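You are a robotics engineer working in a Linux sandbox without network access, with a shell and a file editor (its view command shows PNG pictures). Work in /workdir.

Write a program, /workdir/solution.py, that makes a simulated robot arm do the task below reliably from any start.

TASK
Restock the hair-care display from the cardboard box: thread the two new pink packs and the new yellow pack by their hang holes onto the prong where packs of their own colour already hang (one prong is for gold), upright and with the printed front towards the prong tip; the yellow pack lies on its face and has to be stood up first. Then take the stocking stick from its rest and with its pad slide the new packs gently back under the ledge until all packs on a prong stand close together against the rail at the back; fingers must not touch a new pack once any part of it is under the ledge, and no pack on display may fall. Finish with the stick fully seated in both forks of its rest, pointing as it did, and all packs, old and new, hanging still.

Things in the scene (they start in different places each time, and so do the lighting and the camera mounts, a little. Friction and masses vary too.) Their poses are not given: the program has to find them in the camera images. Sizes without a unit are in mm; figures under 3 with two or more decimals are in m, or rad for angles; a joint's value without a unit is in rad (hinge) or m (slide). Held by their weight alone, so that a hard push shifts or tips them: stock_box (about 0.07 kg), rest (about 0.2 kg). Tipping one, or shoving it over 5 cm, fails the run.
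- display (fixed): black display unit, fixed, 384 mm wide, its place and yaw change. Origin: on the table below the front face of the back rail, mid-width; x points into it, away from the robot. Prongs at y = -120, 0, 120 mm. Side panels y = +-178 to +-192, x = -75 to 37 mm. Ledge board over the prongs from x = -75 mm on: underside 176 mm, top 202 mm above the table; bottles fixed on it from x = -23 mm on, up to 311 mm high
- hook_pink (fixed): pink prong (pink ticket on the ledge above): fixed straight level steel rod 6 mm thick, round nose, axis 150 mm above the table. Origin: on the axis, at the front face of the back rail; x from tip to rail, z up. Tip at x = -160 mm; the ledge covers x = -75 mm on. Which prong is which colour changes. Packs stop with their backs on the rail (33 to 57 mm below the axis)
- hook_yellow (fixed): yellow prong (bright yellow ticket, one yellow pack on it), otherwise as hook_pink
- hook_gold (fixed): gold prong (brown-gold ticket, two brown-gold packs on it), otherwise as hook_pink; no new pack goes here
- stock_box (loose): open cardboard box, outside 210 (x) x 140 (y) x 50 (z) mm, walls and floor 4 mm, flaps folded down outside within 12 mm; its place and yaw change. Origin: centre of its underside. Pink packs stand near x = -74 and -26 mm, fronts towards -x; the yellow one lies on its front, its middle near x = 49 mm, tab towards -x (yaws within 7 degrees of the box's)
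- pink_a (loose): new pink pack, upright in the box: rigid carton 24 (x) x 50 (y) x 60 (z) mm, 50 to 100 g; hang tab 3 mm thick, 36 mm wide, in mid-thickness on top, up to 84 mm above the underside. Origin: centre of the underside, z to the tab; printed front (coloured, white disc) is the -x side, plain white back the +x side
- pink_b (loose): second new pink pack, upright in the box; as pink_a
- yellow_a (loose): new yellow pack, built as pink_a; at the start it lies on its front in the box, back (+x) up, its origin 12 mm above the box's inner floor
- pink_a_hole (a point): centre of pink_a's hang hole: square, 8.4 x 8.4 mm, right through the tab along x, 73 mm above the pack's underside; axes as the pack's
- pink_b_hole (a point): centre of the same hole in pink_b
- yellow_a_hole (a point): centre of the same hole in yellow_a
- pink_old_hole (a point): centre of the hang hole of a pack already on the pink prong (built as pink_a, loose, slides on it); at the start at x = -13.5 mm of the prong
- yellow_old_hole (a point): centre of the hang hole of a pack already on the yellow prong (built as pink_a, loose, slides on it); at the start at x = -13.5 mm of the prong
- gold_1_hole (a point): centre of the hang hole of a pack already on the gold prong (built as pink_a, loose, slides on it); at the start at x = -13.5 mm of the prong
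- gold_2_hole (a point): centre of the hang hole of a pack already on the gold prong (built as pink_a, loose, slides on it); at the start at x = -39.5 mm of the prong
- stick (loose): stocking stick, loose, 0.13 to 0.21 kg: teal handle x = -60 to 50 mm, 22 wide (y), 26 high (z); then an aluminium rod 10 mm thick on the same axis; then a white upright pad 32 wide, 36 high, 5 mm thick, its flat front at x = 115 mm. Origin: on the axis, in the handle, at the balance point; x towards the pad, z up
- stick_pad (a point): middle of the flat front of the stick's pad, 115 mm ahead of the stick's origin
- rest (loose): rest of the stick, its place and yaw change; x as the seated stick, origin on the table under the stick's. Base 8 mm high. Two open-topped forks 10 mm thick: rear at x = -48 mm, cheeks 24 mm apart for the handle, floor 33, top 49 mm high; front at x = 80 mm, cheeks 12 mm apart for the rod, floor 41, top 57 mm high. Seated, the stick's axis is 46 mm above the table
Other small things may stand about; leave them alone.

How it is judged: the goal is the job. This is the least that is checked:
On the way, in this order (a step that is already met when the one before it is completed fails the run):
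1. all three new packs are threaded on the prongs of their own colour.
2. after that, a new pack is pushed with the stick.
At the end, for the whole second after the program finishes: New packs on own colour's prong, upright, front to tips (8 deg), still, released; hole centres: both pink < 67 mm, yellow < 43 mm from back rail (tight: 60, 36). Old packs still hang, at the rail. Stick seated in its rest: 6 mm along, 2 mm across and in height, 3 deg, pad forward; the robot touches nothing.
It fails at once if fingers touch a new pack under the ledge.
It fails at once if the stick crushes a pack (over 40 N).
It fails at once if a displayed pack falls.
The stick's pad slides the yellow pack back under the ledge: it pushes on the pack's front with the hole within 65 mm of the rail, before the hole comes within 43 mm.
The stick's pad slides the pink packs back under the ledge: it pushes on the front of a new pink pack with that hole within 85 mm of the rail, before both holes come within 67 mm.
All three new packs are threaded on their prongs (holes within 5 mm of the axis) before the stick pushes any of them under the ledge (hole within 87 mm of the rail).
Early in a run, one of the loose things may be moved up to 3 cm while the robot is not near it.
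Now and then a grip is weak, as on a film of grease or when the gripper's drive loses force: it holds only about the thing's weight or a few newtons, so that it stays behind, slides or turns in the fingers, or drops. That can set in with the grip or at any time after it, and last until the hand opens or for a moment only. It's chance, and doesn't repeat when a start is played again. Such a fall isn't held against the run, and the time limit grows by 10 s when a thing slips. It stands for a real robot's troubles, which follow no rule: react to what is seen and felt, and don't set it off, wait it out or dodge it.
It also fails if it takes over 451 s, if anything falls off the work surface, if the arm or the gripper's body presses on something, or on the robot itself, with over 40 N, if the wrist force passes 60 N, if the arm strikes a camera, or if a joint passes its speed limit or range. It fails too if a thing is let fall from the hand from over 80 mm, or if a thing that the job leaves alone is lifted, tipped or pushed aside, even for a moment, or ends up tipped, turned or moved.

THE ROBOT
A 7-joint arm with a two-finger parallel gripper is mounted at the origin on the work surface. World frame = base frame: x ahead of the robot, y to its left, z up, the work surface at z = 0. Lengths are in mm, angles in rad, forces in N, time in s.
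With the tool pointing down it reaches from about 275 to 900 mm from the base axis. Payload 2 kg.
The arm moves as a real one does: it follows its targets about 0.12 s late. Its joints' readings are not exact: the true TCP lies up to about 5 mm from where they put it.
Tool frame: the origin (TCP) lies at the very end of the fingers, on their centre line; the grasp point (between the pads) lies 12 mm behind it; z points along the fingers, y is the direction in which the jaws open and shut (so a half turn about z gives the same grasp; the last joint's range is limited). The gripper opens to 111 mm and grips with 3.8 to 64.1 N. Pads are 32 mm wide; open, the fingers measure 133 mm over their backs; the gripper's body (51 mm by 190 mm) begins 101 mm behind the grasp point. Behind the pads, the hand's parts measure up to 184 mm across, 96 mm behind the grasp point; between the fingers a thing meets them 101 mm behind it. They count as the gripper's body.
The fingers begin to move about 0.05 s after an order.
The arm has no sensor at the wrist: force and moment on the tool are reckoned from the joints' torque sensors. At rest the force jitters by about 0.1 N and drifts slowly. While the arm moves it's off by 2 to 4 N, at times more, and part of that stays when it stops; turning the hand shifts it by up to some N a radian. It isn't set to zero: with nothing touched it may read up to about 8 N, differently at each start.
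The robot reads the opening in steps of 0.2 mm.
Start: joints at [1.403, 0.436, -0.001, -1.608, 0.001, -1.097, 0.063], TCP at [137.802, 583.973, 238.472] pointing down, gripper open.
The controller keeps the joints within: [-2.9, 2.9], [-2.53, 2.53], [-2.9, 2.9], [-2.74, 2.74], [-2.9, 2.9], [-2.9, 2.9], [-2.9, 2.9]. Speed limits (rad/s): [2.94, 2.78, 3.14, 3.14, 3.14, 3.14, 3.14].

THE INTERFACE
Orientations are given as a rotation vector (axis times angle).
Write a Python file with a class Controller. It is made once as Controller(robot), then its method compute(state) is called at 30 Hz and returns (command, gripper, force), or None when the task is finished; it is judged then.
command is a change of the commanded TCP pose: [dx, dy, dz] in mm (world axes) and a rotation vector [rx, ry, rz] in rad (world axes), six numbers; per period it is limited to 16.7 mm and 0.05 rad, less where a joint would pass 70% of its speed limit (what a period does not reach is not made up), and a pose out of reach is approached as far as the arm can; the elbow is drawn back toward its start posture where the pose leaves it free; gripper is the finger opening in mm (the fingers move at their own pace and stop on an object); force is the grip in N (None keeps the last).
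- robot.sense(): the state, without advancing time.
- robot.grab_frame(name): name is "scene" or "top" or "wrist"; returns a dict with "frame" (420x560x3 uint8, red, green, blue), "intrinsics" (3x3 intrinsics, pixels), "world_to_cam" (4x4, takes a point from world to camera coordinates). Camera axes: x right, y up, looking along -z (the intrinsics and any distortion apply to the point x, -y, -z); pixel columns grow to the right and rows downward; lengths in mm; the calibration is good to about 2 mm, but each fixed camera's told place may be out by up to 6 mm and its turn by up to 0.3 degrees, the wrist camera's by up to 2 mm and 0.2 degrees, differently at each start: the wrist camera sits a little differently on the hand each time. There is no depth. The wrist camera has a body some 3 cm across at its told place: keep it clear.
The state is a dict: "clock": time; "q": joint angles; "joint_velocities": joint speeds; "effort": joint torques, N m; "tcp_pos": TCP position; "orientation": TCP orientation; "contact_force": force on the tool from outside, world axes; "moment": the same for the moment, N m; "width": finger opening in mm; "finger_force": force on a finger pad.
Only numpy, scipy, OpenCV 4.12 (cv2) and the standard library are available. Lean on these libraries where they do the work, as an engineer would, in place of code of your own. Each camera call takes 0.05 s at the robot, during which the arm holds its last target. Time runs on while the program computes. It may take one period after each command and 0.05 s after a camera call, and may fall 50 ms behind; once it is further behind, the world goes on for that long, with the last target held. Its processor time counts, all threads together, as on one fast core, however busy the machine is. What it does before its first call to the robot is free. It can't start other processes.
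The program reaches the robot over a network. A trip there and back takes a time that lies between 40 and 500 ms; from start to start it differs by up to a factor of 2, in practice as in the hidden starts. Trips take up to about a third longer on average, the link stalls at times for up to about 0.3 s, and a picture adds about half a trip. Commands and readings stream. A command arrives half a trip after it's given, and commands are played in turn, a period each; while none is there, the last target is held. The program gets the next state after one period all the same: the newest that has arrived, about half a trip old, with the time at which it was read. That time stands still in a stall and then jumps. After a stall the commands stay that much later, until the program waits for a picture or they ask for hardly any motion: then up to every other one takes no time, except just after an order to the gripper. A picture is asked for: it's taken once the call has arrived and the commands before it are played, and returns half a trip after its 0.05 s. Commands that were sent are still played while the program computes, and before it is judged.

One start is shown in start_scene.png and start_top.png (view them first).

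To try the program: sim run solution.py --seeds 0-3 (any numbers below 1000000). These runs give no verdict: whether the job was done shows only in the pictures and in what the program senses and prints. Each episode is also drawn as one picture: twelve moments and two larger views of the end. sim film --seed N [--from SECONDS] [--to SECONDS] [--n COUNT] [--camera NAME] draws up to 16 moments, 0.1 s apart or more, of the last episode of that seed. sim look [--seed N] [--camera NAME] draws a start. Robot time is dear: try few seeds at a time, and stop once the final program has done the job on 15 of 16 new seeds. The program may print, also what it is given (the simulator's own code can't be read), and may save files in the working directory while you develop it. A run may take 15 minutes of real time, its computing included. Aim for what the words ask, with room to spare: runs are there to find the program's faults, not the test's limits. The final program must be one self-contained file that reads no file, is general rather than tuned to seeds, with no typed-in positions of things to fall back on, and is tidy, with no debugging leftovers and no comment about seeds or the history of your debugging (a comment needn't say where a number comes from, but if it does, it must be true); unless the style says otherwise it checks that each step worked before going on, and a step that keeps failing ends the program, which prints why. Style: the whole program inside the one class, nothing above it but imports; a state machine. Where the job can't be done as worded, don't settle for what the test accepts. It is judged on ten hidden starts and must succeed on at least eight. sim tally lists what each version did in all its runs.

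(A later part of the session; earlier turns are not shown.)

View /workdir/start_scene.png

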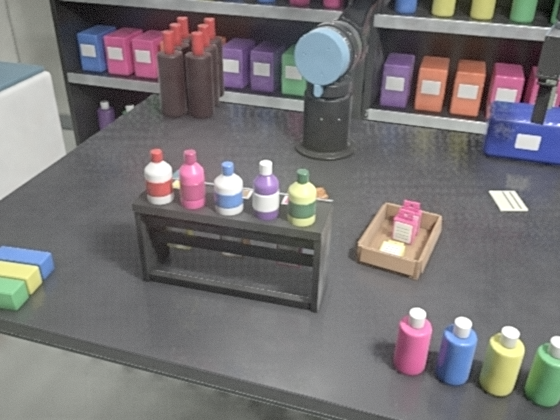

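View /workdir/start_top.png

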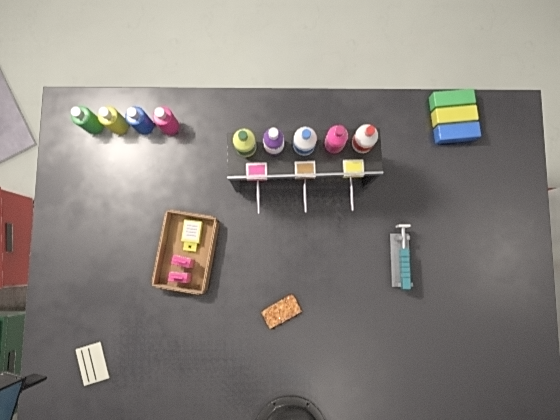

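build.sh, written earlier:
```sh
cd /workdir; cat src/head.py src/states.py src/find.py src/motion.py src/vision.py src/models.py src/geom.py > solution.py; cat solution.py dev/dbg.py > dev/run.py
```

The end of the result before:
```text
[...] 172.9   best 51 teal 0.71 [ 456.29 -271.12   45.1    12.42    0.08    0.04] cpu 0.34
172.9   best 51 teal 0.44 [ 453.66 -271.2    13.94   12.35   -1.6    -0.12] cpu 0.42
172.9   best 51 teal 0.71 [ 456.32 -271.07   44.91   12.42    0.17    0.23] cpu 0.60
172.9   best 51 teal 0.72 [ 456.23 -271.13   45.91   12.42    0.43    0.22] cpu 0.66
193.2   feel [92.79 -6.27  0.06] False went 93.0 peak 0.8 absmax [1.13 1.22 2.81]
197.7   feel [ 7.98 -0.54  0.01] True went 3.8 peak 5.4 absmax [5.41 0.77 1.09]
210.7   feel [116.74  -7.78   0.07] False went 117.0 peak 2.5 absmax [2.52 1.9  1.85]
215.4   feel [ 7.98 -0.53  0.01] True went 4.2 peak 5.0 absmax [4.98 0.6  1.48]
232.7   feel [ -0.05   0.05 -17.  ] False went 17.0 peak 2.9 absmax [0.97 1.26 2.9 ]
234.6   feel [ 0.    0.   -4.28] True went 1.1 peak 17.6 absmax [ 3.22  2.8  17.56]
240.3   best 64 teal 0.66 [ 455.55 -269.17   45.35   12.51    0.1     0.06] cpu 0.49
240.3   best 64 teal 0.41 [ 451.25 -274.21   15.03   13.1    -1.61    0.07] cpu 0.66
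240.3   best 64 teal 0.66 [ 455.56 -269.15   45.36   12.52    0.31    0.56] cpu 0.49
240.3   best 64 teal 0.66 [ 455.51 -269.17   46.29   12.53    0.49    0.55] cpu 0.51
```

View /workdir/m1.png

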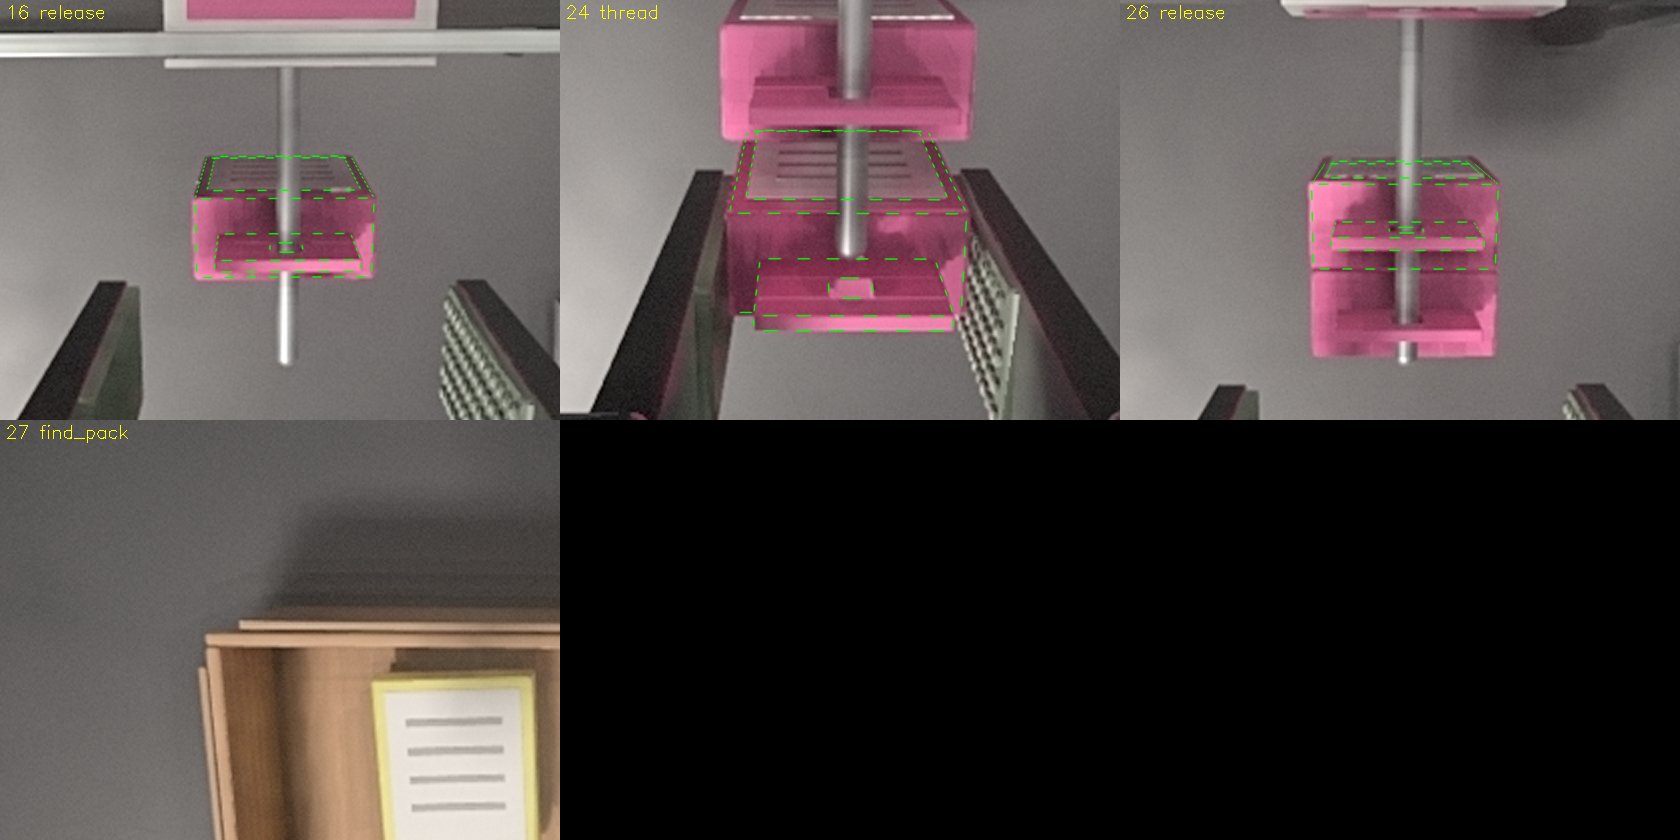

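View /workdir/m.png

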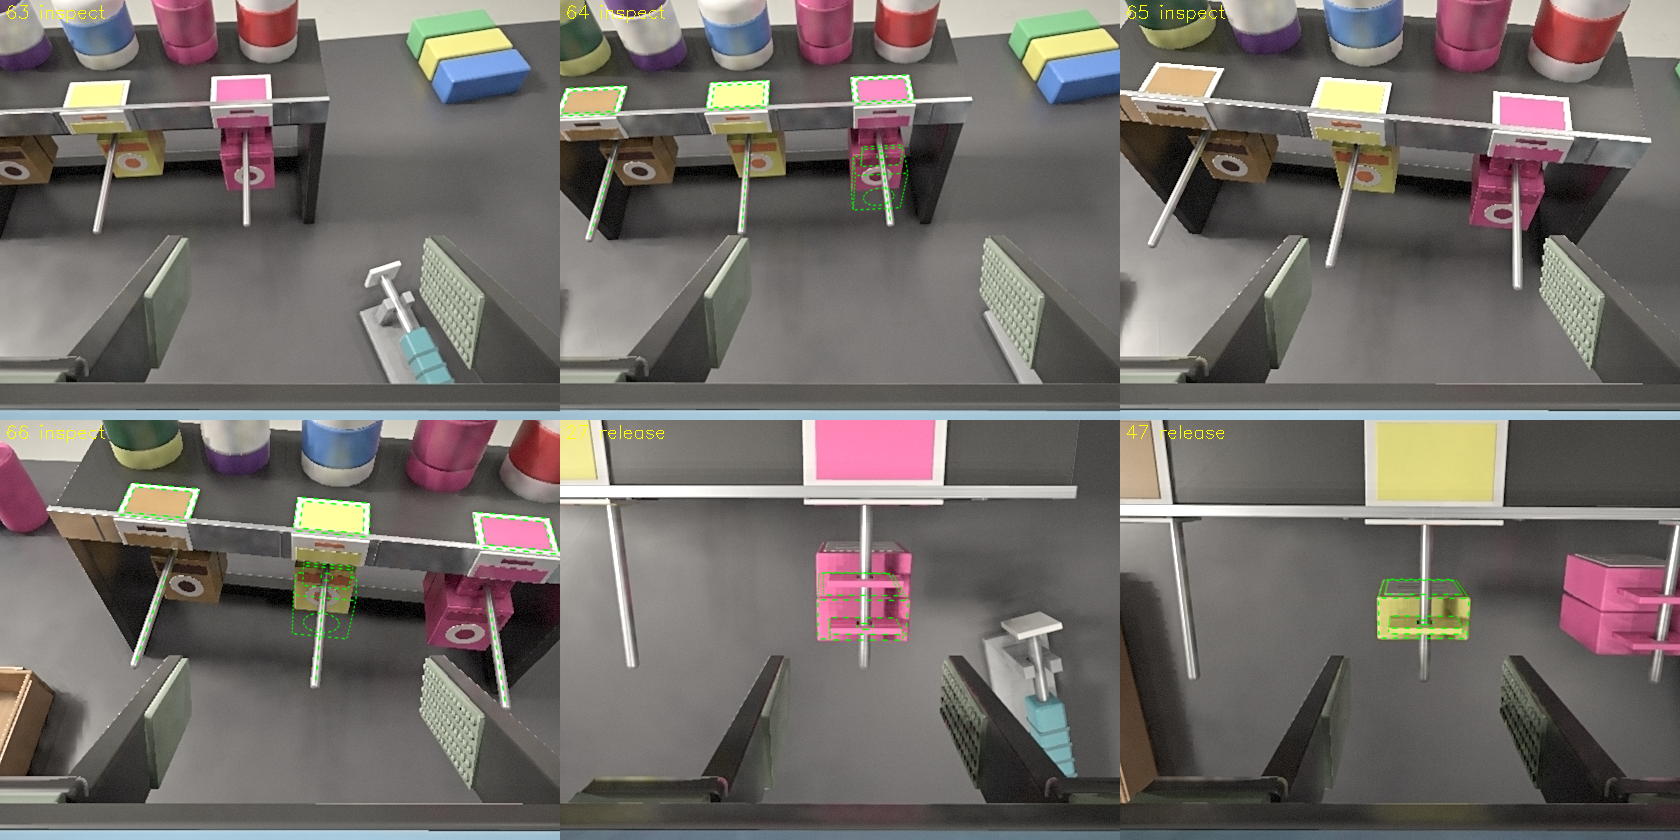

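```bash
cd /workdir; cat > dev/t6.py <<'E'
from show import *
out=[]
for tag in ['62134','52729','03354','73371','72617']:
    L,c,V=opened(tag);top=V[1]
    print(tag,[ (p.round(),) for p in c._blobs(top,'teal',35,35)])
    m=c._tint(top,'teal')>.5;h=top['hsv']
    n,lab,st,ce=cv2.connectedComponentsWithStats(np.uint8(m))
    for i in range(1,n):
        if st[i,4]>35: print('   ',ce[i],st[i,4],np.percentile(h[lab==i][:,0],[10,50,90]),np.percentile(h[lab==i][:,1],[10,50,90]))
    log=L['log'];i=0
    while i<len(log):
        if log[i][2]=='thread':
            j=i
            while log[j][2]=='thread': j+=1
            seg=log[i:j];D=np.linalg.inv(c.display)
            X=np.array([c._apply(D,l[0]['tcp_pos']) for l in seg]);F=np.array([l[0]['contact_force'] for l in seg]);C=np.array([c._apply(D,l[1][:3,3]) for l in seg])
            x0=X[:,0].min()+24;ks=[np.argmax(X[:,0]>x0+d) for d in (2,6,10,14,17,22,26,30,34) if (X[:,0]>x0+d).any()]
            print('  Fz',F[ks,2]-F[ks[0],2],'dz',X[ks,2]-C[ks,2],'dy',X[ks,1]-C[ks,1]);i=j
        i+=1
E
python3 dev/t6.py
```

```text
62134 [(array([ 474., -276.,   35.]),)]
    [384.73 254.54] 290 [183.91 184.44 185.26] [0.22 0.28 0.31]
  Fz [ 0.    0.48  0.87  0.89  0.38 -0.19 -0.1   0.28  0.23] dz [ 0.83 -0.07 -0.1  -0.06 -0.08  0.37 -0.   -0.08 -0.08] dy [-0.03 -0.05 -0.07 -0.08 -0.11 -0.11 -0.1  -0.12 -0.06]
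  Fz [ 0.   -0.24  0.51 -0.04  0.87  0.91  0.43  0.34] dz [ 0.81 -0.06 -0.02  0.14 -0.09  0.36 -0.02 -0.02] dy [ 0.01 -0.04 -0.03  0.01 -0.06  0.01  0.   -0.01]
  Fz [ 0.    0.24 -0.12  0.39 -0.43 -0.47 -1.1  -0.95 -1.39] dz [ 0.77 -0.06  0.02 -0.06 -0.    0.32  0.01 -0.04 -0.06] dy [ 0.02  0.01  0.   -0.02 -0.03 -0.02  0.03  0.01 -0.  ]
52729 [(array([ 87., 764.,  35.]),), (array([ 458., -267.,   35.]),)]
    [385.88 256.93] 297 [181.7  182.61 183.46] [0.22 0.26 0.31]
    [  6.32 403.59] 330 [196.   201.82 203.64] [0.25 0.29 0.3 ]
  Fz [ 0.    0.68  0.34  0.09  0.55  0.39 -0.1  -0.24 -0.77] dz [ 0.79 -0.1  -0.04  0.01 -0.19  0.31 -0.08 -0.1  -0.1 ] dy [ 0.02  0.02 -0.   -0.01  0.06 -0.02 -0.02  0.    0.03]
  Fz [ 0.   -0.04 -0.28 -0.21  0.42] dz [ 0.85 -0.08 -0.03 -0.04 -0.11] dy [-0.19 -0.31 -0.22 -0.26 -0.21]
  Fz [ 0.    0.69 -0.53  0.02 -0.13 -2.11 -0.16  0.54  1.06] dz [ 0.7  -0.11 -0.12 -0.09 -0.1   0.12  0.05 -0.02 -0.08] dy [-0.24 -0.3  -0.3  -0.35 -0.35 -0.37 -0.33 -0.26 -0.29]
03354 [(array([ 436., -284.,   35.]),)]
    [384.17 270.69] 367 [185.08 185.88 186.49] [0.23 0.3  0.36]
  Fz [ 0.   -0.15 -0.63 -0.63 -0.72 -0.94  0.05 -0.86 -0.5 ] dz [ 0.76 -0.05  0.01 -0.04 -0.05  0.36  0.02  0.05 -0.07] dy [ 0.02 -0.01 -0.   -0.01  0.02  0.07  0.01 -0.12 -0.02]
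  Fz [0.   1.11 2.7  1.69 2.58 2.12 2.52 2.07] dz [ 0.78  0.    0.03  0.01 -0.02  0.47  0.03 -0.02] dy [-0.01 -0.02 -0.02 -0.    0.02 -0.01 -0.04  0.02]
  Fz [ 0.    0.67  0.76 -0.01 -0.09 -0.05 -0.02  0.18 -0.34] dz [ 0.83 -0.08 -0.   -0.03 -0.07  0.38  0.03 -0.01  0.01] dy [ 0.01 -0.03 -0.04 -0.02  0.03 -0.04 -0.   -0.06 -0.04]
73371 [(array([ 61., 764.,  35.]),), (array([ 447., -302.,   35.]),), (array([14., -6., 35.]),)]
    [400.34 258.99] 385 [183.53 184.53 185.36] [0.23 0.3  0.37]
    [  8.16 393.79] 705 [198.67 202.76 204.  ] [0.27 0.32 0.34]
    [288.83 417.71] 83 [201.82 202.7  203.41] [0.23 0.25 0.27]
  Fz [ 0.    0.46  1.02  0.34  0.23  0.03 -0.36  0.15 -0.7 ] dz [ 0.78 -0.1  -0.03 -0.11 -0.1   0.23 -0.05 -0.07 -0.07] dy [-0.2  -0.32 -0.26 -0.24 -0.3  -0.29 -0.29 -0.32 -0.28]
  Fz [ 0.   -0.52  0.19 -0.71 -0.3   0.13 -0.06 -0.31] dz [ 0.03  0.05 -0.01  0.   -0.03  0.14  0.01 -0.03] dy [ 0.49 -0.38  0.03  0.05  0.02  0.02  0.03  0.03]
  Fz [ 0.   -0.31 -1.68 -1.4  -0.78 -3.04 -1.92 -0.93 -1.68] dz [ 0.77 -0.01 -0.07 -0.05 -0.04  0.11  0.02  0.06  0.04] dy [-0.01 -0.06 -0.   -0.02 -0.04  0.04 -0.    0.02 -0.02]
72617 [(array([ 85., 761.,  35.]),), (array([ 442., -279.,   35.]),)]
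    [391.03 267.8 ] 293 [183.53 184.29 184.84] [0.23 0.28 0.31]
    [  6.67 396.8 ] 457 [201.3  202.64 203.33] [0.24 0.27 0.27]
  Fz [0.   0.82 2.09 2.27 2.4  1.8  2.05 2.19 1.92] dz [ 0.8  -0.1  -0.06 -0.05 -0.01  0.35 -0.01 -0.06 -0.04] dy [-0.   -0.05 -0.01  0.02 -0.05 -0.04  0.01  0.    0.01]
  Fz [ 0.   -0.46 -0.18 -0.99 -0.48 -0.99 -1.41 -1.72] dz [ 0.89  0.01  0.   -0.09 -0.01  0.41  0.09 -0.03] dy [-0.03  0.   -0.02 -0.   -0.03  0.01 -0.05 -0.02]
  Fz [0.   1.08 0.31 0.77 1.3  0.74 1.77 1.23 1.05] dz [ 0.8  -0.03 -0.    0.03 -0.03  0.44  0.02 -0.01  0.13] dy [-0.43 -0.58 -0.53 -0.56 -0.55 -0.59 -0.54 -0.57 -0.41]
```

```bash
cd /workdir; python3 - <<'E'
import sys;sys.path.insert(0,'dev')
from ed import *
sub('src/head.py',
('''    HANG_AT = (-130, -137)      # where the hole is let go on an empty prong end / behind a new pack
''','''    HANG_AT = -135              # x of the hole when a pack is let go: on the prong, well before the ledge
'''),
('''    HUES = {"pink": (326, 24), "yellow": (59, 18), "teal": (183, 22), "warm": (20, 80)}''',
'''    # Colours: middle hue, spread of hue, and the saturation from which they count.
    COLOURS = {"pink": (326, 24, 0.14), "yellow": (59, 18, 0.14), "teal": (183, 13, 0.09),
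               "warm": (20, 80, 0.14)}'''),
("    MAX_RETRIES = 4\n","    MAX_RETRIES = 4\n    MAX_VISITS = 12\n    LAST_REPEAT = 345           # s; later there is no time to fetch the stick once more\n"),
('''        self.command = self.home = self.start_joints = self.mount = None
''','''        self.command = self.home = self.start_joints = self.mount = None
        self.looks = 0              # pictures over which the commanded pose has been averaged
        self.jaw_centre = 0.0       # y in the tool frame at which the camera sees a held thing
'''),
('''        retries = collections.Counter()
        name = "survey"
        while name != "done":
            try:
''','''        visits, retries = collections.Counter(), collections.Counter()
        name = "survey"
        while name != "done":
            attempt = name, len(self.to_hang)
            visits[attempt] += 1
            if visits[attempt] > self.MAX_VISITS:
                print(f"Giving up: step '{name}' keeps coming round without progress.")
                return
            try:
'''),
('''                attempt = name, len(self.to_hang)
                retries''','''                retries'''),
('''                if retries[attempt] > self.MAX_RETRIES:
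                    print(f"Giving up: step '{name}' keeps failing ({reason}).")''','''                if retries[attempt] > self.MAX_RETRIES or fallback == "stop":
                    print(f"Giving up at step '{name}': {reason}.")'''))
sub('src/vision.py',("centre, spread = self.HUES[colour]","centre, spread, least = self.COLOURS[colour]"),("(saturation - 0.14) / 0.14","(saturation - least) / 0.14"))
between('src/motion.py','    def _arrive','    def _mean_force','')
sub('src/motion.py',('''        self.command = self._measured()

    def _mean''','''        self.command, self.looks = self._measured(), 0

    def _mean'''),
('''        """Move straight, from standstill, until a force opposes; returns whether one did."""''','''        """Move straight, from standstill, until a force opposes or the load is lost; returns if so."""'''),
("@ shift / length > limit:","@ shift / length > limit or not self._holding():"),
('''        """A wrist picture with the arm at rest."""
        yield from self._settle()
        view = self._view(self.robot.grab_frame("wrist"), self.state["width"])
''','''        """A wrist picture with the arm at rest, where on average it is at the commanded pose."""
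        yield from self._settle()
        view = self._view(self.robot.grab_frame("wrist"), self.state["width"])
        self.looks += 1
        self.command = self._shifted(self.command, (view["tool"] - self.command)[:3, 3] / self.looks)
'''),
("distance, stagger=0.0, tilts=(0, 25, 40)):","distance, stagger=0.0):"),("itertools.product(tilts, (0, 60))","itertools.product((0, 25, 40), (0, 60))"),
)
sub('src/find.py',("colour, count, least):","colour, near, least):"),
('"""Poses of up to this many loose packs of a colour, however they stand, lie or lean."""','"""Poses of the loose packs of a colour near a point, however they stand, lie or lean."""'),
("while len(found) < count:","while len(found) < self.to_hang.count(colour):"),
('''            floor = self._floor(seeds[0])
            pose = self._recognise(self.pack_model, views, colour, seeds[0], [(flat, floor, 0.25), (leaning, floor, 10)], least)
''','''            seed = min(seeds, key=lambda point: np.linalg.norm(point - near))
            floor = self._floor(seed)
            stages = [(flat, floor, 0.25)] + [(leaning, floor, 10)] * bool(np.linalg.norm(seed - near) < 80)
            pose = self._recognise(self.pack_model, views, colour, seed, stages, least)
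'''),
('''        screens = np.linalg.inv(view["tool"]) @ self._hung_blocks()
        views = [self._from_hand(view)]
''','''        screens = np.linalg.inv(view["tool"]) @ self._hung_blocks()
        views = [self._from_hand({**view, "open": view["open"].copy()})]
        self._blank(views[0], screens)
'''),
('''(8, 5, 4, 3, 2), screens)
            results.append((support + self._match(model, pose, views, colour), pose))
''','''(8, 5, 4, 3, 2), screens)
            if not len(screens) or self._gap(pose @ model["solids"], screens) > -6:
                results.append((support + self._match(model, pose, views, colour), pose))
'''),
('self.held["width"]) < 5','self.held["width"]) < 4'),
)
sub('src/states.py',
('''        self._blank(top, [self.box''','''        guesses = [self._pose(*self.leads["teal"][0][:2], self.SEAT_HEIGHT, yaw) for yaw in range(-88, 90, 4)]
        _, self.stick = self._slide(self.stick_model, guesses, [top], "teal", 24, 1.0)[0]
        self._blank(top, [self.box'''),
("self._find_packs(views, colour, self.to_hang.count(colour), 0.55)","self._find_packs(views, colour, lead, 0.55)"),
("self._find_packs(views, other, self.to_hang.count(other), 0.7)","self._find_packs(views, other, lead, 0.7)"),
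('''        nearest = min(range(len(found)), key=lambda i: np.hypot(*found[i][:2, 3]))
''','''        nearest = min(range(len(found)), key=lambda i: (np.linalg.norm(found[i][:3, 3] - lead) > 110,
                                                        np.hypot(*found[i][:2, 3])))
'''),
('''        way_out = outside[:3, 3] - (pose @ grasp)[:3, 3]
''','''        way_out = outside[:3, 3] - (pose @ grasp)[:3, 3]
        grasp = grasp @ self._pose(y=-self.jaw_centre)
'''),
("self._jaws(max(width - 25, 0), force)","self._jaws(width - 8, force)"),
('''                                             colour, (8, 5, 3, 2))
            yield''','''                                             colour, (8, 5, 3, 2))
            self.jaw_centre = np.clip(self._apply(self.held["pose"], model["middle"])[1], -3, 3)
            yield'''),
('''        yield from self._arrive(self._tool_for_hole(self.TIP - 8))
''','''        yield from self._move(self._tool_for_hole(self.TIP - 8), 100)
        yield from self._pause(1.0)
'''),
("        final = self.HANG_AT[bool(self.hung[colour])]\n","        final = self.HANG_AT\n"),
('''            view = yield from self._look()
            if not self._holding():
                return "release"
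''','''            view = yield from self._look()
            if not self._holding():
                return "release"
            self._shove(colour, self._hole_on_prong(view["tool"] @ self.held["pose"], colour)[0])
'''),
('''    def _state_thread(self):''','''    def _hanging(self, colour, x):
        """Pose of a pack that hangs on the prong of a colour with its hole at x."""
        return self.near_prong[colour] @ self._pose(x, self.prong_of[colour], self.PRONG_HEIGHT - 1.2 - self.HOLE[2])

    def _shove(self, colour, x):
        """Note that a pack with its hole at x has pushed the one before it along."""
        self.hung[colour] = [self._hanging(colour, max(self._hole_on_prong(pose, colour)[0], x + self.PACK_THICKNESS))
                             for pose in self.hung[colour]]

    def _state_thread(self):'''),
("        display, y = self.near_prong[colour], self.prong_of[colour]\n        depth, _","        depth, _"),
("(0, 0, 62) - 20 * display[:3, 0]","(0, 0, 62) - 12 * self.display[:3, 0]"),
('''
        def hanging(x):
            return display @ self._pose(x, y, self.PRONG_HEIGHT - 1.2 - self.HOLE[2])

        others = [hanging(max(self._hole_on_prong(pose, colour)[0], depth + self.PACK_THICKNESS))
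                  for pose in self.hung[colour]]
        self.hung[colour] = others
        pose, support = self._fit(self.pack_model, hanging(depth), [view], (6, 2, 1, 2, 3, 6), colour,
                                  (10, 6, 3, 2), self._hung_blocks())
''','''        self._blank(view, self._hung_blocks())
        guesses = [self._hanging(colour, x) for x in np.arange(self.TIP + 2, depth + 7, 2.0)]
        guess = max(guesses, key=lambda pose: self._match(self.pack_model, pose, [view], colour))
        pose, _ = self._fit(self.pack_model, guess, [view], (3, 2, 1, 1, 1, 4), colour, (6, 3, 2), self._hung_blocks())
'''),
("[view], colour) < 0.15 or off_axis","[view], colour) < 0.45 or off_axis"),
("append(hanging(depth))","append(self._hanging(colour, depth))"),
("yaw = self._yaw(self.display if self.rest is None else self.rest)","yaw = self._yaw(self.stick if self.rest is None else self.rest)"),
('''        self.hung[colour] = [display @ self._pose(tight + 12 + 24 * i, y, self.PRONG_HEIGHT - 1.2 - self.HOLE[2])
                             for i in range(len(self.hung[colour]))]
''','''        self.hung[colour] = [self._hanging(colour, tight + self.PACK_THICKNESS * (i + 0.5))
                             for i in range(len(self.hung[colour]))]
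'''),
('''        yield from self._arrive(tool_for(0, 20))
''','''        yield from self._move(tool_for(0, 20), 100)
        yield from self._pause(1.0)
'''),
("-height - 1.5]), 2, 3)","0.6 - max(height, 1)]), 1.5, 3)"),
("def _tool_for_hole(self, x, lower=0.0)","def _tool_for_hole(self, x)"),(" - self.HOLE[2] - lower)"," - self.HOLE[2])"),
('''        view = yield from self._take(self.stick_model, "teal", pose, grasp, width, outside,
                                     self.STICK_GRIP, "find_stick")
        self._check_stick(view, "seat")
        balanced = abs(grasp[0, 3]) < 12 and grasp[2, 2] < -0.88
''','''        balanced = abs(grasp[0, 3]) < 12 and grasp[2, 2] < -0.95
        view = yield from self._take(self.stick_model, "teal", pose, grasp, width, outside,
                                     self.STICK_GRIP * (1 if balanced else 2), "find_stick")
        self._check_stick(view, "seat")
'''),
('''        if slip > 4:
            raise self.Trouble("the stick slipped in the fingers", fallback)''','''        if slip > 4:
            usable = pose is not None and abs(pose[2, 0]) < 0.65
            raise self.Trouble("the stick slipped in the fingers", "seat" if usable else "let_go")'''),
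("def _check_stick(self, view, fallback)","def _check_stick(self, view)"),('_check_stick(view, "seat")','_check_stick(view)'),('_check_stick(view, None)','_check_stick(view)'),
('self._check_stick((yield from self._look()), "seat")','self._check_stick((yield from self._look()))'),('self._check_stick((yield from self._look()), None)','self._check_stick((yield from self._look()))'),
('''            if pose is not None:
                self.held["pose"] = pose
            raise self.Trouble("the pack slipped''','''            if pose is None:
                raise self.Trouble("the pack cannot be made out in the fingers", "let_go")
            self.held["pose"] = pose
            raise self.Trouble("the pack slipped'''),
('''                yield from self._travel(above)
                break
        else:
            place = self._shifted(here, (0, 0, 8 - min(self._corners(here @ block)[:, 2].min()
                                                       for block in self.pack_model["bulk"])))
        yield from self._put(place, 20)
        return "find_pack"
'''.replace('20)','12)'),'''                yield from self._travel(above)
                yield from self._put(place, 12)
                return "find_pack"
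        return "let_go"

    def _state_let_go(self):
        """However the thing hangs in the fingers, lower it on to free table and open them."""
        colour, width = self.held["colour"], self.held["width"]
        room, obstacles = self._blocks((-90, 110, -60, 60, -100, 0)), self._obstacles()[1:]
        spots = [self.display @ self._down(x, y, 12, 0) for x in (-260, -300, -230) for y in (0, 60, -60, 120, -120)]
        spot = max(spots, key=lambda spot: min(self._gap(spot @ room, obstacles), 5)
                   - np.linalg.norm((spot - self.command)[:2, 3]) / 200)
        yield from self._travel(self._shifted(spot, (0, 0, 110)))
        yield from self._settle()
        if self._holding():
            yield from self._feel(np.array([0, 0, -110.0]), 15, 5)
        self.held = None
        yield from self._jaws(width + 30)
        yield from self._move(self._shifted(spot, (0, 0, 150)), 130)
        self.leads[colour].insert(0, spot[:3, 3] + (0, 0, 15))
        return "find_stick" if colour == "teal" else "find_pack"
'''))
between('src/states.py','    def _state_inspect',None,'''    def _state_inspect(self):
        """Look under the ledge: the front pack of each stack must hang where a tight stack ends."""
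        x, y, z = self._apply(self.display, (-215, 0, 235))
        yaw = np.degrees(np.arctan2(y, x)) + 4      # in the plane of the arm, whose links are offset
        yield from self._travel(self._down(x, y, z, yaw))
        yield from self._move(self._down(x, y, z, yaw, 40))
        views = [(yield from self._look())]
        display, _ = self._fit(self.display_model, self.display, views, (3, 3, 3, 0.2, 0.2, 0.3), None, (7, 4, 3, 2))
        ledge = display @ self._blocks((-77, 37, -192, 192, 176, 203))
        for colour in self.hung:
            tight = self.PACK_THICKNESS * (len(self.hung[colour]) + 0.5)
            guesses = [display @ np.linalg.inv(self.near_prong[colour]) @ self._hanging(colour, -tight - out)
                       for out in (0, 6, 14, 26)]
            pose, support = max((self._fit(self.pack_model, guess, views, (6, 2, 0.3, 2, 1, 5), colour,
                                           (8, 5, 3, 2), ledge) for guess in guesses), key=lambda fit: fit[1])
            distance = -self._apply(np.linalg.inv(display) @ pose, self.HOLE)[0]
            print(f"{self.state['clock']:.0f} s: the front {colour} pack hangs {distance:.0f} mm from the rail")
            if support < 0.4 or distance > tight + 4.5:
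                self.to_push.append(colour)
        yield from self._move(self._down(x, y, z, yaw))
        yield from self._settle()
        if self.to_push:
            raise self.Trouble("packs are not tight against the rail",
                               "find_stick" if self.state["clock"] < self.LAST_REPEAT else "stop")
        return "done"
''')
sub('dev/dbg.py',("        if r is None or (st['clock']","""        if r is not None: r=s.inject(st,r)
        if r is None or (st['clock']"""),
("    def compute(s,st):","""    FAULTS={}
    def inject(s,st,r):
        if not hasattr(s,'faults') and len(s.pics)>1:
            s.faults=[list(f) for f in s.FAULTS.get(s.tag(),s.FAULTS.get('*',[]))]; s.until=0; s.t0={}
        if not hasattr(s,'faults'): return r
        key=(s.cur,len(s.to_hang)); s.t0.setdefault(key,st['clock'])
        for f in s.faults:
            if tuple(f[:2])==key and st['clock']-s.t0[key]>=f[2] and s.held is not None:
                s.faults.remove(f); s.until=f[3]; s.ow=s.held['width']+(f[4] if len(f)>4 else 3); s.say('#### FAULT',f); print('fault',f,round(st['clock'],1)); break
        if s.until>0:
            s.until-=1; return (r[0],s.ow,r[2])
        return r
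    def tag(s): return '%05d'%(abs(s.pics[1]['f']['world_to_cam'][:3,3].sum())*1000%100000)
    def compute(s,st):"""),
("tag='%05d'%(abs(s.pics[1]['f']['world_to_cam'][:3,3].sum())*1000%100000)\n            print","tag=s.tag()\n            print"))
E
sh build.sh
cat > dev/t7.py <<'E'
from show import *
for tag in ['62134','52729','03354','73371','72617']:
    L,c,V=opened(tag)
    for i,p in enumerate(L['pics']):
        if p['name'] in('find_stick','check_seat') and L['pics'][i-1]['name']==p['name'] and any(f[0]==i and f[1]=='BEST' for f in L['fits']):
            P=[f[3] for f in L['fits'] if f[0]==i and f[1]=='BEST'][0];vs=[V[i-1],V[i]]
            P,s=c._fit(c.stick_model,P,vs,(10,10,3,.3,.3,15),'teal',(10,7,5,3,2));print(tag,i,p6(P),'%.2f %.2f'%(s,c._match(c.stick_model,P,vs,'teal')))
    print([p.round() for p in c._blobs(V[1],'teal',35,35)])
E
python3 dev/t7.py; sim run dev/run.py --seeds 1,5,6,7
```

```text
62134 49 [ 477.5  -268.31   47.01   11.27    0.13   -0.  ] 0.80 0.79
62134 62 [ 477.66 -267.52   46.79   11.09    0.2    -0.05] 0.85 0.79
[array([ 475., -276.,   35.])]
52729 50 [ 470.05 -266.7    46.05    9.18   -0.14    0.07] 0.81 0.80
52729 63 [ 469.52 -263.66   46.63    9.32    0.02    0.05] 0.91 0.80
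[array([ 459., -267.,   35.])]
03354 49 [ 437.71 -273.96   45.68   11.73   -0.03   -0.04] 0.85 0.81
03354 62 [ 437.65 -273.47   45.07   11.41   -0.04   -0.04] 0.89 0.82
[array([ 436., -284.,   35.])]
73371 51 [ 457.04 -286.47   46.05    6.18    0.13    0.12] 0.88 0.83
73371 64 [ 456.94 -285.26   46.56    5.9     0.28    0.1 ] 0.85 0.82
[array([ 449., -302.,   35.])]
72617 51 [ 456.31 -271.08   44.99   12.41    0.11    0.08] 0.84 0.79
72617 64 [ 455.55 -269.17   45.34   12.51    0.17    0.11] 0.81 0.76
[array([ 442., -280.,   35.])]
seed 1: ran (238.18 s, 4.97 s of it while the program computed)
  peaks (forces smoothed over 0.04 s; joint_speed as a share of its limit): {'wrist_N': 9.13, 'joint_speed': 0.36}
  printed:
    46 s: a pink pack hangs 136 mm from the rail
    78 s: a pink pack hangs 136 mm from the rail
    145 s: a yellow pack hangs 135 mm from the rail
    160 s, grasp_stick: the fingers did not keep hold of it
    233 s: the front pink pack hangs 60 mm from the rail
    233 s: the front yellow pack hangs 36 mm from the rail
    237 s: the display is restocked and the stick is in its rest.
    log 52729
seed 5: ran (235.32 s, 4.75 s of it while the program computed)
  peaks (forces smoothed over 0.04 s; joint_speed as a share of its limit): {'wrist_N': 10.11, 'joint_speed': 0.38}
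  printed:
    48 s: a pink pack hangs 136 mm from the rail
    81 s: a pink pack hangs 136 mm from the rail
    152 s: a yellow pack hangs 135 mm from the rail
    231 s: the front pink pack hangs 60 mm from the rail
    231 s: the front yellow pack hangs 36 mm from the rail
    234 s: the display is restocked and the stick is in its rest.
    log 59124
seed 6: ran (229.99 s, 4.17 s of it while the program computed)
  peaks (forces smoothed over 0.04 s; joint_speed as a share of its limit): {'wrist_N': 6.29, 'joint_speed': 0.4}
  printed:
    48 s: a pink pack hangs 136 mm from the rail
    82 s: a pink pack hangs 135 mm from the rail
    150 s: a yellow pack hangs 135 mm from the rail
    224 s: the front pink pack hangs 60 mm from the rail
    224 s: the front yellow pack hangs 37 mm from the rail
    228 s: the display is restocked and the stick is in its rest.
    log 99979
seed 7: ran (219.79 s, 4.33 s of it while the program computed)
  peaks (forces smoothed over 0.04 s; joint_speed as a share of its limit): {'wrist_N': 8.9, 'joint_speed': 0.39}
  printed:
    42 s: a pink pack hangs 135 mm from the rail
    67 s: a pink pack hangs 135 mm from the rail
    139 s: a yellow pack hangs 135 mm from the rail
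    215 s: the front pink pack hangs 60 mm from the rail
    215 s: the front yellow pack hangs 36 mm from the rail
    218 s: the display is restocked and the stick is in its rest.
    log 53741
seed 1 drawn, picture: /workdir/pics/film_13_1.png
seed 5 drawn, picture: /workdir/pics/film_13_5.png
seed 6 drawn, picture: /workdir/pics/film_13_6.png
seed 7 drawn, picture: /workdir/pics/film_13_7.png
4 run
```

```bash
cd /workdir; grep -A22 "== find_stick" log/52729.txt | head -40; for t in 59124 99979 53741; do grep -e feel -e best -e release -e prong -e track_rest log/$t.txt | cut -c1-130; done; cat > dev/t8.py <<'E'
from show import *
L,c,V=opened(sys.argv[1])
for l in L['log'][::2]:
    s=l[0]
    if float(sys.argv[2])<s['clock']<float(sys.argv[3]): print('%.2f'%s['clock'],l[2],s['tcp_pos'],s['contact_force'],'w %.1f ff %.1f'%(s['width'],s['finger_force']),l[3])
E
python3 dev/t8.py 52729 155.5 159.5; sim film --seed 1 --from 155 --to 160 --n 12 --camera wrist
```

```text
145.3 == find_stick [ 0.31  0.49 -0.02 -1.71  0.01 -0.94  0.2 ]
151.2   best 49 teal 0.81 [ 469.91 -266.83   46.41    9.2    -0.06   -0.  ] cpu 0.29
151.2   fit 49 _track_rest rest [ 469.75 -266.52    0.12    9.2     0.05    0.24] sup 0.91
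151.2 == grasp_stick [-0.48  0.48 -0.07 -1.79  0.04 -0.87 -0.7 ]
153.5   fit 50 _take stick [ 470.16 -267.45   45.88    9.38   -0.05    0.02] sup 0.92
155.9   fit 51 _take stick [ 469.99 -267.31   46.12    9.33   -0.14    0.17] sup 0.75
157.3   fit 52 _take stick [  -3.57   -1.99  -10.67   -0.21   -9.94 -179.88] sup 0.85
160.3 !!!! ('the fingers did not keep hold of it', 'find_stick')
160.3 == find_stick [-0.51  0.44 -0.   -1.98  0.2  -0.59 -0.84]
164.1   best 55 teal 0.83 [ 468.38 -267.21   46.6     9.8    -0.02    0.04] cpu 0.27
164.1   fit 55 _track_rest rest [ 469.66 -266.48    0.15    9.2     0.09    0.25] sup 0.93
164.1 == grasp_stick [-0.47  0.47 -0.05 -1.76  0.03 -0.91 -0.7 ]
166.4   fit 56 _take stick [ 468.34 -267.89   46.79   10.01   -0.04    0.06] sup 0.90
168.7   fit 57 _take stick [ 468.46 -267.72   46.1     9.88   -0.1     0.3 ] sup 0.77
170.1   fit 58 _take stick [  -3.42   -2.     -9.82   -0.07   -9.97 -179.8 ] sup 0.88
172.3   hand 59 [  -3.44   -2.03   -9.54   -0.04   -9.96 -179.84] sup0 0.88 1 slip 0.3 ff 11.0
172.3 == push [-0.52  0.44 -0.   -1.98  0.2  -0.6  -0.86]
174.6   hand 60 [  -3.38   -1.97   -9.53   -0.07  -10.05 -179.84] sup0 0.86 1 slip 0.3 ff 11.0
180.5   feel [92.62  8.4  -0.04] False went 93.0 peak 2.1 absmax [1.88 3.19 2.18]
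185.1   feel [ 7.97  0.72 -0.  ] True went 4.2 peak 5.7 absmax [5.78 1.33 2.06]
188.2   hand 61 [  -3.44   -2.01   -9.46   -0.09   -9.85 -179.85] sup0 0.81 1 slip 0.4 ff 11.0
188.2 == push [-0.14  0.34 -0.08 -2.17  0.16 -0.46 -0.44]
190.9   hand 62 [  -3.42   -2.01   -9.46   -0.05   -9.87 -179.85] sup0 0.90 1 slip 0.4 ff 11.0
197.6   feel [116.54  10.36  -0.06] False went 117.0 peak 2.0 absmax [1.96 2.11 1.37]
202.5   feel [ 7.97  0.71 -0.  ] True went 4.4 peak 5.5 absmax [5.48 0.53 1.86]
205.9   hand 63 [  -3.44   -2.02   -9.54   -0.07   -9.91 -179.87] sup0 0.86 1 slip 0.3 ff 11.0
205.9 == seat [ 0.57  0.35 -0.19 -2.22  0.02 -0.42  0.29]
210.6   hand 64 [  -3.41   -2.04   -9.56   -0.13  -10.   -179.81] sup0 0.81 1 slip 0.3 ff 11.0
212.6   hand 65 [  -3.38   -2.08   -9.56   -0.11  -10.04 -179.81] sup0 0.88 1 slip 0.3 ff 11.0
212.6   fit 65 _track_rest rest [ 469.81 -267.      0.25    9.6     0.22    0.22] sup 0.82
215.1   hand 66 [  -3.54   -1.96   -9.75   -0.15   -9.82 -179.82] sup0 0.80 1 slip 0.1 ff 11.0
18.5   best 5 pink 0.84 [467.83 282.63   3.27  13.35   0.3    0.02] cpu 0.45
18.5   best 5 pink 0.83 [415.97 273.09   1.33   8.19   0.16  -0.13] cpu 0.42
18.5   best 5 yellow 0.91 [580.54 305.34  14.68 -15.81 -89.81  22.17] cpu 0.52
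36.0   fit 12 _measure_prong prong [744.87  21.09  -1.02  -1.88   0.09  -0.02] sup 1.00
40.9   feel [17.99 -0.59 -0.03] False went 18.0 peak 0.7 absmax [0.83 1.01 1.97]
44.0   feel [14.86 -0.49 -0.02] False went 14.9 peak 1.0 absmax [0.96 0.65 1.34]
44.7 == release [ 0.11  0.6  -0.01 -1.7   0.   -0.84  0.13]
48.0   fit 16 _state_release pack [609.33  25.99  73.75  -2.3    0.12   0.38] sup 0.74 hole [609.46  25.5  146.75]
55.0   best 18 pink 0.82 [467.86 282.66   3.17  13.22   0.27   0.08] cpu 0.47
55.0   best 18 yellow 0.90 [580.58 305.35  14.65 -11.03 -89.81  17.38] cpu 0.40
73.5   feel [17.99 -0.59 -0.03] False went 18.0 peak 1.0 absmax [1.02 0.61 1.23]
76.7   feel [14.8  -0.49 -0.02] False went 14.8 peak 0.7 absmax [0.66 2.48 1.05]
77.4 == release [ 0.11  0.59 -0.01 -1.72  0.01 -0.83  0.13]
80.8   fit 27 _state_release pack [608.4   26.59  74.69  -1.91   1.04   0.55] sup 0.75 hole [609.7   25.84 147.67]
87.8   best 29 yellow 0.85 [ 580.19  305.14   14.44 -146.35  -89.92  152.54] cpu 0.54
114.2   feel [  0.   0. -10.] True went 8.3 peak 11.1 absmax [ 2.18  0.94 11.09]
121.7   best 36 yellow 0.85 [503.37 292.5    3.11  15.31   0.19   0.15] cpu 0.44
139.2   fit 43 _measure_prong prong [745.02  21.22  -1.08  -1.88   0.09  -0.02] sup 0.89
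144.1   feel [17.99 -0.59 -0.03] False went 18.0 peak 0.5 absmax [0.64 0.66 1.5 ]
147.6   feel [14.88 -0.49 -0.02] False went 14.9 peak 0.5 absmax [0.77 0.9  1.55]
148.3 == release [-0.08  0.6  -0.01 -1.71  0.01 -0.83 -0.07]
151.5   fit 47 _state_release pack [605.96 -93.85  74.15  -1.8    0.15   0.05] sup 0.76 hole [606.14 -93.91 147.15]
156.3   best 49 teal 0.82 [ 485.4  -310.81   45.42   -3.44    0.08    0.  ] cpu 0.29
156.3   fit 49 _track_rest rest [ 485.34 -310.6    -0.84   -3.41    0.14    0.13] sup 0.91
178.0   feel [92.95 -3.05 -0.15] False went 93.0 peak 1.0 absmax [1.9  1.48 1.37]
183.0   feel [ 8.   -0.26 -0.01] True went 4.3 peak 5.7 absmax [5.67 0.72 1.63]
195.3   feel [116.94  -3.84  -0.19] False went 117.0 peak 1.2 absmax [1.19 2.06 1.5 ]
200.1   feel [ 8.   -0.26 -0.01] True went 4.2 peak 6.0 absmax [5.96 0.67 0.88]
208.5   fit 59 _track_rest rest [ 485.34 -311.08   -0.71   -3.51    0.16    0.2 ] sup 0.81
213.8   feel [ -0.     0.07 -16.98] False went 17.0 peak 1.1 absmax [1.79 1.85 1.14]
216.8   feel [ 0.    0.   -2.35] True went 2.1 peak 7.0 absmax [0.93 0.82 7.01]
223.1   best 62 teal 0.80 [ 485.53 -310.55   45.29   -3.72    0.11   -0.07] cpu 0.28
223.1   fit 62 _track_rest rest [ 485.33 -310.52   -0.91   -3.44    0.17    0.25] sup 0.93
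19.4   best 5 pink 0.87 [440.8  293.52   5.51  11.48   0.16   0.  ] cpu 0.46
19.4   best 5 pink 0.88 [495.19 293.25   4.6   18.51   0.17   0.01] cpu 0.38
19.4   best 5 yellow 0.54 [ 474.15  284.59   15.11 -131.3   -89.94  -33.5 ] cpu 0.47
36.9   fit 12 _measure_prong prong [736.46 -10.42   1.21  -0.79   0.1    0.18] sup 0.87
41.7   feel [18.   -0.25 -0.03] False went 18.0 peak 1.5 absmax [1.44 1.01 1.17]
44.7   feel [14.91 -0.2  -0.03] False went 14.9 peak 0.1 absmax [1.8  0.67 1.36]
45.4 == release [-0.15  0.61 -0.   -1.69  0.   -0.85 -0.14]
48.4   fit 16 _state_release pack [ 599.23 -128.37   75.56   -0.78    0.15    0.32] sup 0.89 hole [ 599.41 -128.78  148.56]
56.8   best 18 pink 0.81 [495.17 293.24   5.26  18.22   0.17   0.14] cpu 0.60
56.8   best 18 yellow 0.87 [608.08 321.44  17.14  21.05 -89.93  -5.49] cpu 0.68
75.0   feel [18.   -0.25 -0.03] False went 18.0 peak 1.2 absmax [1.16 1.83 0.74]
78.0   feel [14.96 -0.21 -0.03] False went 15.0 peak 0.5 absmax [0.87 1.55 1.38]
78.7 == release [-0.14  0.6  -0.01 -1.71  0.01 -0.84 -0.15]
81.7   fit 27 _state_release pack [ 597.95 -127.85   76.28   -0.82    1.33    0.59] sup 0.83 hole [ 599.62 -128.62  149.25]
89.8   best 29 yellow 0.83 [ 608.07  320.95   17.29 -144.99  -89.94  160.29] cpu 0.51
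115.6   feel [  0.   0. -10.] True went 9.4 peak 6.7 absmax [2.07 1.06 6.67]
122.7   best 36 yellow 0.87 [527.79 308.26   5.49  15.22   0.16   0.05] cpu 0.43
138.9   fit 43 _measure_prong prong [736.58 -10.39   1.07  -0.81   0.1    0.18] sup 0.93
143.7   feel [18.   -0.25 -0.03] False went 18.0 peak 1.9 absmax [1.93 0.88 0.93]
146.8   feel [14.92 -0.21 -0.03] False went 14.9 peak 0.7 absmax [0.68 0.76 2.43]
147.4 == release [ 0.06  0.58 -0.02 -1.74  0.01 -0.82  0.04]
150.3   fit 47 _state_release pack [601.41  -8.16  76.17  -0.71   0.15   0.4 ] sup 0.90 hole [601.59  -8.67 149.17]
155.5   best 49 teal 0.84 [ 458.86 -315.63   47.29    9.14   -0.06    0.06] cpu 0.34
155.5   fit 49 _track_rest rest [ 458.73 -315.27    1.27    9.11   -0.09    0.31] sup 0.95
172.3   feel [92.99 -1.28 -0.16] False went 93.0 peak 0.8 absmax [1.27 2.38 1.26]
176.8   feel [ 8.   -0.11 -0.01] True went 3.7 peak 5.3 absmax [5.26 0.61 0.93]
189.0   feel [116.99  -1.65  -0.2 ] False went 117.0 peak 2.7 absmax [2.7  2.49 1.88]
193.6   feel [ 8.   -0.11 -0.01] True went 3.9 peak 5.6 absmax [5.57 0.77 1.47]
203.2   fit 59 _track_rest rest [ 458.66 -315.6     1.05    9.14    0.01    0.27] sup 0.76
208.4   feel [ -0.02   0.08 -17.  ] False went 17.0 peak 0.7 absmax [1.3  1.48 0.65]
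211.5   feel [ 0.    0.   -2.28] True went 2.1 peak 7.6 absmax [0.62 0.9  7.58]
217.1   best 62 teal 0.82 [ 458.83 -314.87   46.87    8.93   -0.04   -0.  ] cpu 0.27
217.1   fit 62 _track_rest rest [ 458.59 -314.95    1.17    9.13    0.06    0.23] sup 0.91
16.6   best 5 pink 0.78 [433.76 302.59   3.82  -8.61   0.18  -0.11] cpu 0.66
16.6   best 5 pink 0.83 [480.38 302.68   3.91 -10.74   0.32   0.05] cpu 0.61
16.6   best 5 yellow 0.50 [ 455.03  298.9    16.31 -152.97  -89.98  -38.79] cpu 0.72
31.1   fit 12 _measure_prong prong [738.24  28.89   0.01  -2.33   0.25  -0.01] sup 1.00
35.7   feel [17.98 -0.73 -0.08] False went 18.0 peak 1.3 absmax [1.36 2.14 1.05]
38.6   feel [14.8  -0.6  -0.06] False went 14.8 peak 1.2 absmax [1.24 1.12 4.06]
39.2 == release [ 0.31  0.62  0.   -1.66 -0.   -0.86  0.35]
41.9   fit 16 _state_release pack [607.87 154.47  75.66  -2.24   0.59  -0.04] sup 0.78 hole [608.62 154.5  148.66]
46.7   best 18 pink 0.83 [480.44 302.56   4.27 -10.64   0.42  -0.03] cpu 0.42
46.7   best 18 yellow 0.85 [590.85 270.75  15.76  13.25 -89.79 -24.83] cpu 0.49
61.2   feel [17.98 -0.73 -0.08] False went 18.0 peak 1.6 absmax [1.62 1.61 2.02]
64.1   feel [15.02 -0.61 -0.06] False went 15.0 peak 0.2 absmax [0.81 1.43 0.92]
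64.6 == release [ 0.31  0.61  0.   -1.67 -0.   -0.85  0.34]
67.2   fit 27 _state_release pack [607.75 154.42  76.32  -2.33   0.84  -0.18] sup 0.81 hole [608.84 154.61 149.31]
71.0   best 29 yellow 0.82 [590.85 270.46  16.07 -78.94 -89.82  67.25] cpu 0.40
98.1   feel [  0.   0. -10.] True went 8.9 peak 7.8 absmax [1.65 2.23 7.79]
107.2   best 36 yellow 0.91 [516.87 289.55   4.85  64.93   0.1    0.33] cpu 0.40
128.5   fit 43 _measure_prong prong [738.13  29.06  -0.14  -2.34   0.25  -0.01] sup 1.00
133.2   feel [17.98 -0.74 -0.08] False went 18.0 peak 1.9 absmax [1.9  1.69 3.2 ]
136.0   feel [14.91 -0.61 -0.06] False went 14.9 peak 1.8 absmax [1.76 1.04 6.84]
136.5 == release [ 0.13  0.59 -0.02 -1.73  0.02 -0.83  0.14]
139.1   fit 47 _state_release pack [603.43  34.39  75.07  -2.07   0.37  -0.39] sup 0.84 hole [603.92  34.87 148.07]
144.5   best 49 teal 0.85 [ 455.05 -279.34   46.61   -2.52    0.09   -0.01] cpu 0.31
144.5   fit 49 _track_rest rest [ 454.87 -279.06    0.61   -2.66    0.1     0.08] sup 0.86
165.2   feel [92.92 -3.78 -0.4 ] False went 93.0 peak 1.9 absmax [1.75 4.12 2.1 ]
170.2   feel [ 7.99 -0.33 -0.03] True went 4.8 peak 5.3 absmax [5.29 0.95 1.89]
181.7   feel [116.9   -4.78  -0.5 ] False went 117.0 peak 3.5 absmax [3.47 1.9  1.71]
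186.7   feel [ 7.99 -0.33 -0.03] True went 4.5 peak 4.8 absmax [4.71 1.96 1.68]
194.9   fit 59 _track_rest rest [ 454.93 -279.56    0.29   -2.61    0.18    0.11] sup 0.80
199.9   feel [ -0.05   0.05 -17.01] False went 17.0 peak 2.5 absmax [0.77 1.18 2.5 ]
202.6   feel [ 0.    0.   -2.31] True went 1.9 peak 8.5 absmax [1.66 1.33 8.49]
207.8   best 62 teal 0.82 [ 455.11 -279.07   46.5    -2.7     0.04    0.03] cpu 0.30
207.8   fit 62 _track_rest rest [ 454.86 -278.95    0.57   -2.55    0.19    0.09] sup 0.89
155.92 grasp_stick [ 475.51 -268.83   36.17] [-2.67 -3.47 -0.83] w 44.0 ff 0.0 14
155.98 grasp_stick [ 475.54 -268.67   36.15] [-2.65 -3.32 -0.62] w 44.0 ff 0.0 14
156.07 grasp_stick [ 475.61 -268.62   36.2 ] [-2.71 -3.34 -0.78] w 44.0 ff 0.0 14
156.13 grasp_stick [ 475.61 -268.57   36.18] [-2.78 -3.35 -0.72] w 44.0 ff 0.0 14
156.19 grasp_stick [ 475.66 -268.57   36.21] [-2.67 -3.34 -0.49] w 44.0 ff 0.0 14
156.26 grasp_stick [ 475.62 -268.54   36.15] [-2.72 -3.34 -0.66] w 44.0 ff 0.0 14
156.32 grasp_stick [ 475.65 -268.53   36.17] [-2.71 -3.37 -0.59] w 40.6 ff 0.0 14
156.39 grasp_stick [ 475.69 -268.51   36.2 ] [-2.53 -3.35 -0.64] w 24.2 ff 0.0 14
156.47 grasp_stick [ 475.67 -268.55   36.21] [-2.28 -3.29 -0.  ] w 22.0 ff 11.0 14
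156.53 grasp_stick [ 475.63 -268.56   36.21] [-2.46 -2.97 -0.25] w 22.0 ff 11.0 14
156.58 grasp_stick [ 475.57 -268.59   36.18] [-2.36 -2.97 -0.73] w 22.0 ff 11.0 14
156.67 grasp_stick [ 475.55 -268.63   36.19] [-2.23 -2.87 -1.25] w 22.0 ff 11.0 14
157.27 grasp_stick [ 475.41 -268.72   36.19] [-2.27 -2.94 -1.56] w 22.0 ff 11.0 14
157.32 grasp_stick [ 475.4  -268.76   36.22] [-2.2  -3.09 -1.71] w 22.0 ff 11.0 14
157.40 grasp_stick [ 475.37 -268.77   36.21] [-2.34 -2.93 -1.64] w 22.0 ff 11.0 14
157.46 grasp_stick [ 475.41 -268.72   36.22] [-2.41 -3.01 -1.71] w 22.0 ff 11.0 14
157.53 grasp_stick [ 475.37 -268.75   36.19] [-2.41 -2.76 -1.6 ] w 22.0 ff 11.0 14
157.60 grasp_stick [ 475.4  -268.71   36.2 ] [-2.28 -3.1  -1.66] w 22.0 ff 11.0 14
157.66 grasp_stick [ 475.4  -268.78   36.22] [-2.41 -3.19 -1.84] w 22.0 ff 11.0 14
157.73 grasp_stick [ 475.53 -268.81   36.28] [-2.45 -2.72 -1.89] w 22.0 ff 11.0 14
157.80 grasp_stick [ 475.32 -268.67   36.35] [-2.34 -2.82 -2.37] w 22.0 ff 11.0 14
157.86 grasp_stick [ 475.04 -268.5    36.8 ] [-2.4  -2.93 -2.87] w 22.0 ff 11.0 14
157.93 grasp_stick [ 474.72 -268.19   38.72] [-2.62 -3.81 -4.2 ] w 22.0 ff 11.0 14
158.00 grasp_stick [ 474.73 -268.16   42.57] [-3.   -4.27 -5.38] w 22.0 ff 11.0 14
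158.03 grasp_stick [ 474.71 -268.24   45.19] [-2.95 -4.25 -5.22] w 22.0 ff 11.0 14
158.13 grasp_stick [ 475.09 -268.45   55.66] [-2.32 -2.98 -6.31] w 21.7 ff 11.0 14
158.20 grasp_stick [ 475.5  -268.69   64.12] [-1.65 -2.25 -5.05] w 16.8 ff 0.0 14
158.26 grasp_stick [ 475.87 -268.93   71.88] [-2.16 -2.56 -4.62] w 14.9 ff 0.0 14
158.31 grasp_stick [ 476.11 -269.01   78.51] [-1.85 -2.87 -5.21] w 14.3 ff 0.0 14
158.35 grasp_stick [ 476.15 -269.03   83.83] [-1.73 -3.32 -4.6 ] w 14.1 ff 0.0 14
158.35 grasp_stick [ 476.15 -269.03   83.83] [-1.73 -3.32 -4.6 ] w 14.1 ff 0.0 14
158.35 grasp_stick [ 476.15 -269.03   83.83] [-1.73 -3.32 -4.6 ] w 14.1 ff 0.0 14
158.57 grasp_stick [ 476.2  -269.03  104.99] [-1.81 -4.61 -2.68] w 14.0 ff 0.0 14
158.67 grasp_stick [ 476.06 -268.98  109.04] [-1.27 -4.36 -2.75] w 14.0 ff 0.0 14
158.72 grasp_stick [ 475.9  -268.9   109.47] [-1.86 -4.36 -3.56] w 14.0 ff 0.0 14
159.35 grasp_stick [ 475.36 -268.81  110.95] [-1.89 -3.86 -3.39] w 14.0 ff 0.0 14
159.42 grasp_stick [ 475.39 -268.84  111.03] [-1.94 -4.02 -3.33] w 14.0 ff 0.0 44
159.48 grasp_stick [ 475.4  -268.84  111.07] [-2.03 -3.81 -3.28] w 14.0 ff 0.0 44
picture: /workdir/pics/part_0_1.png
```

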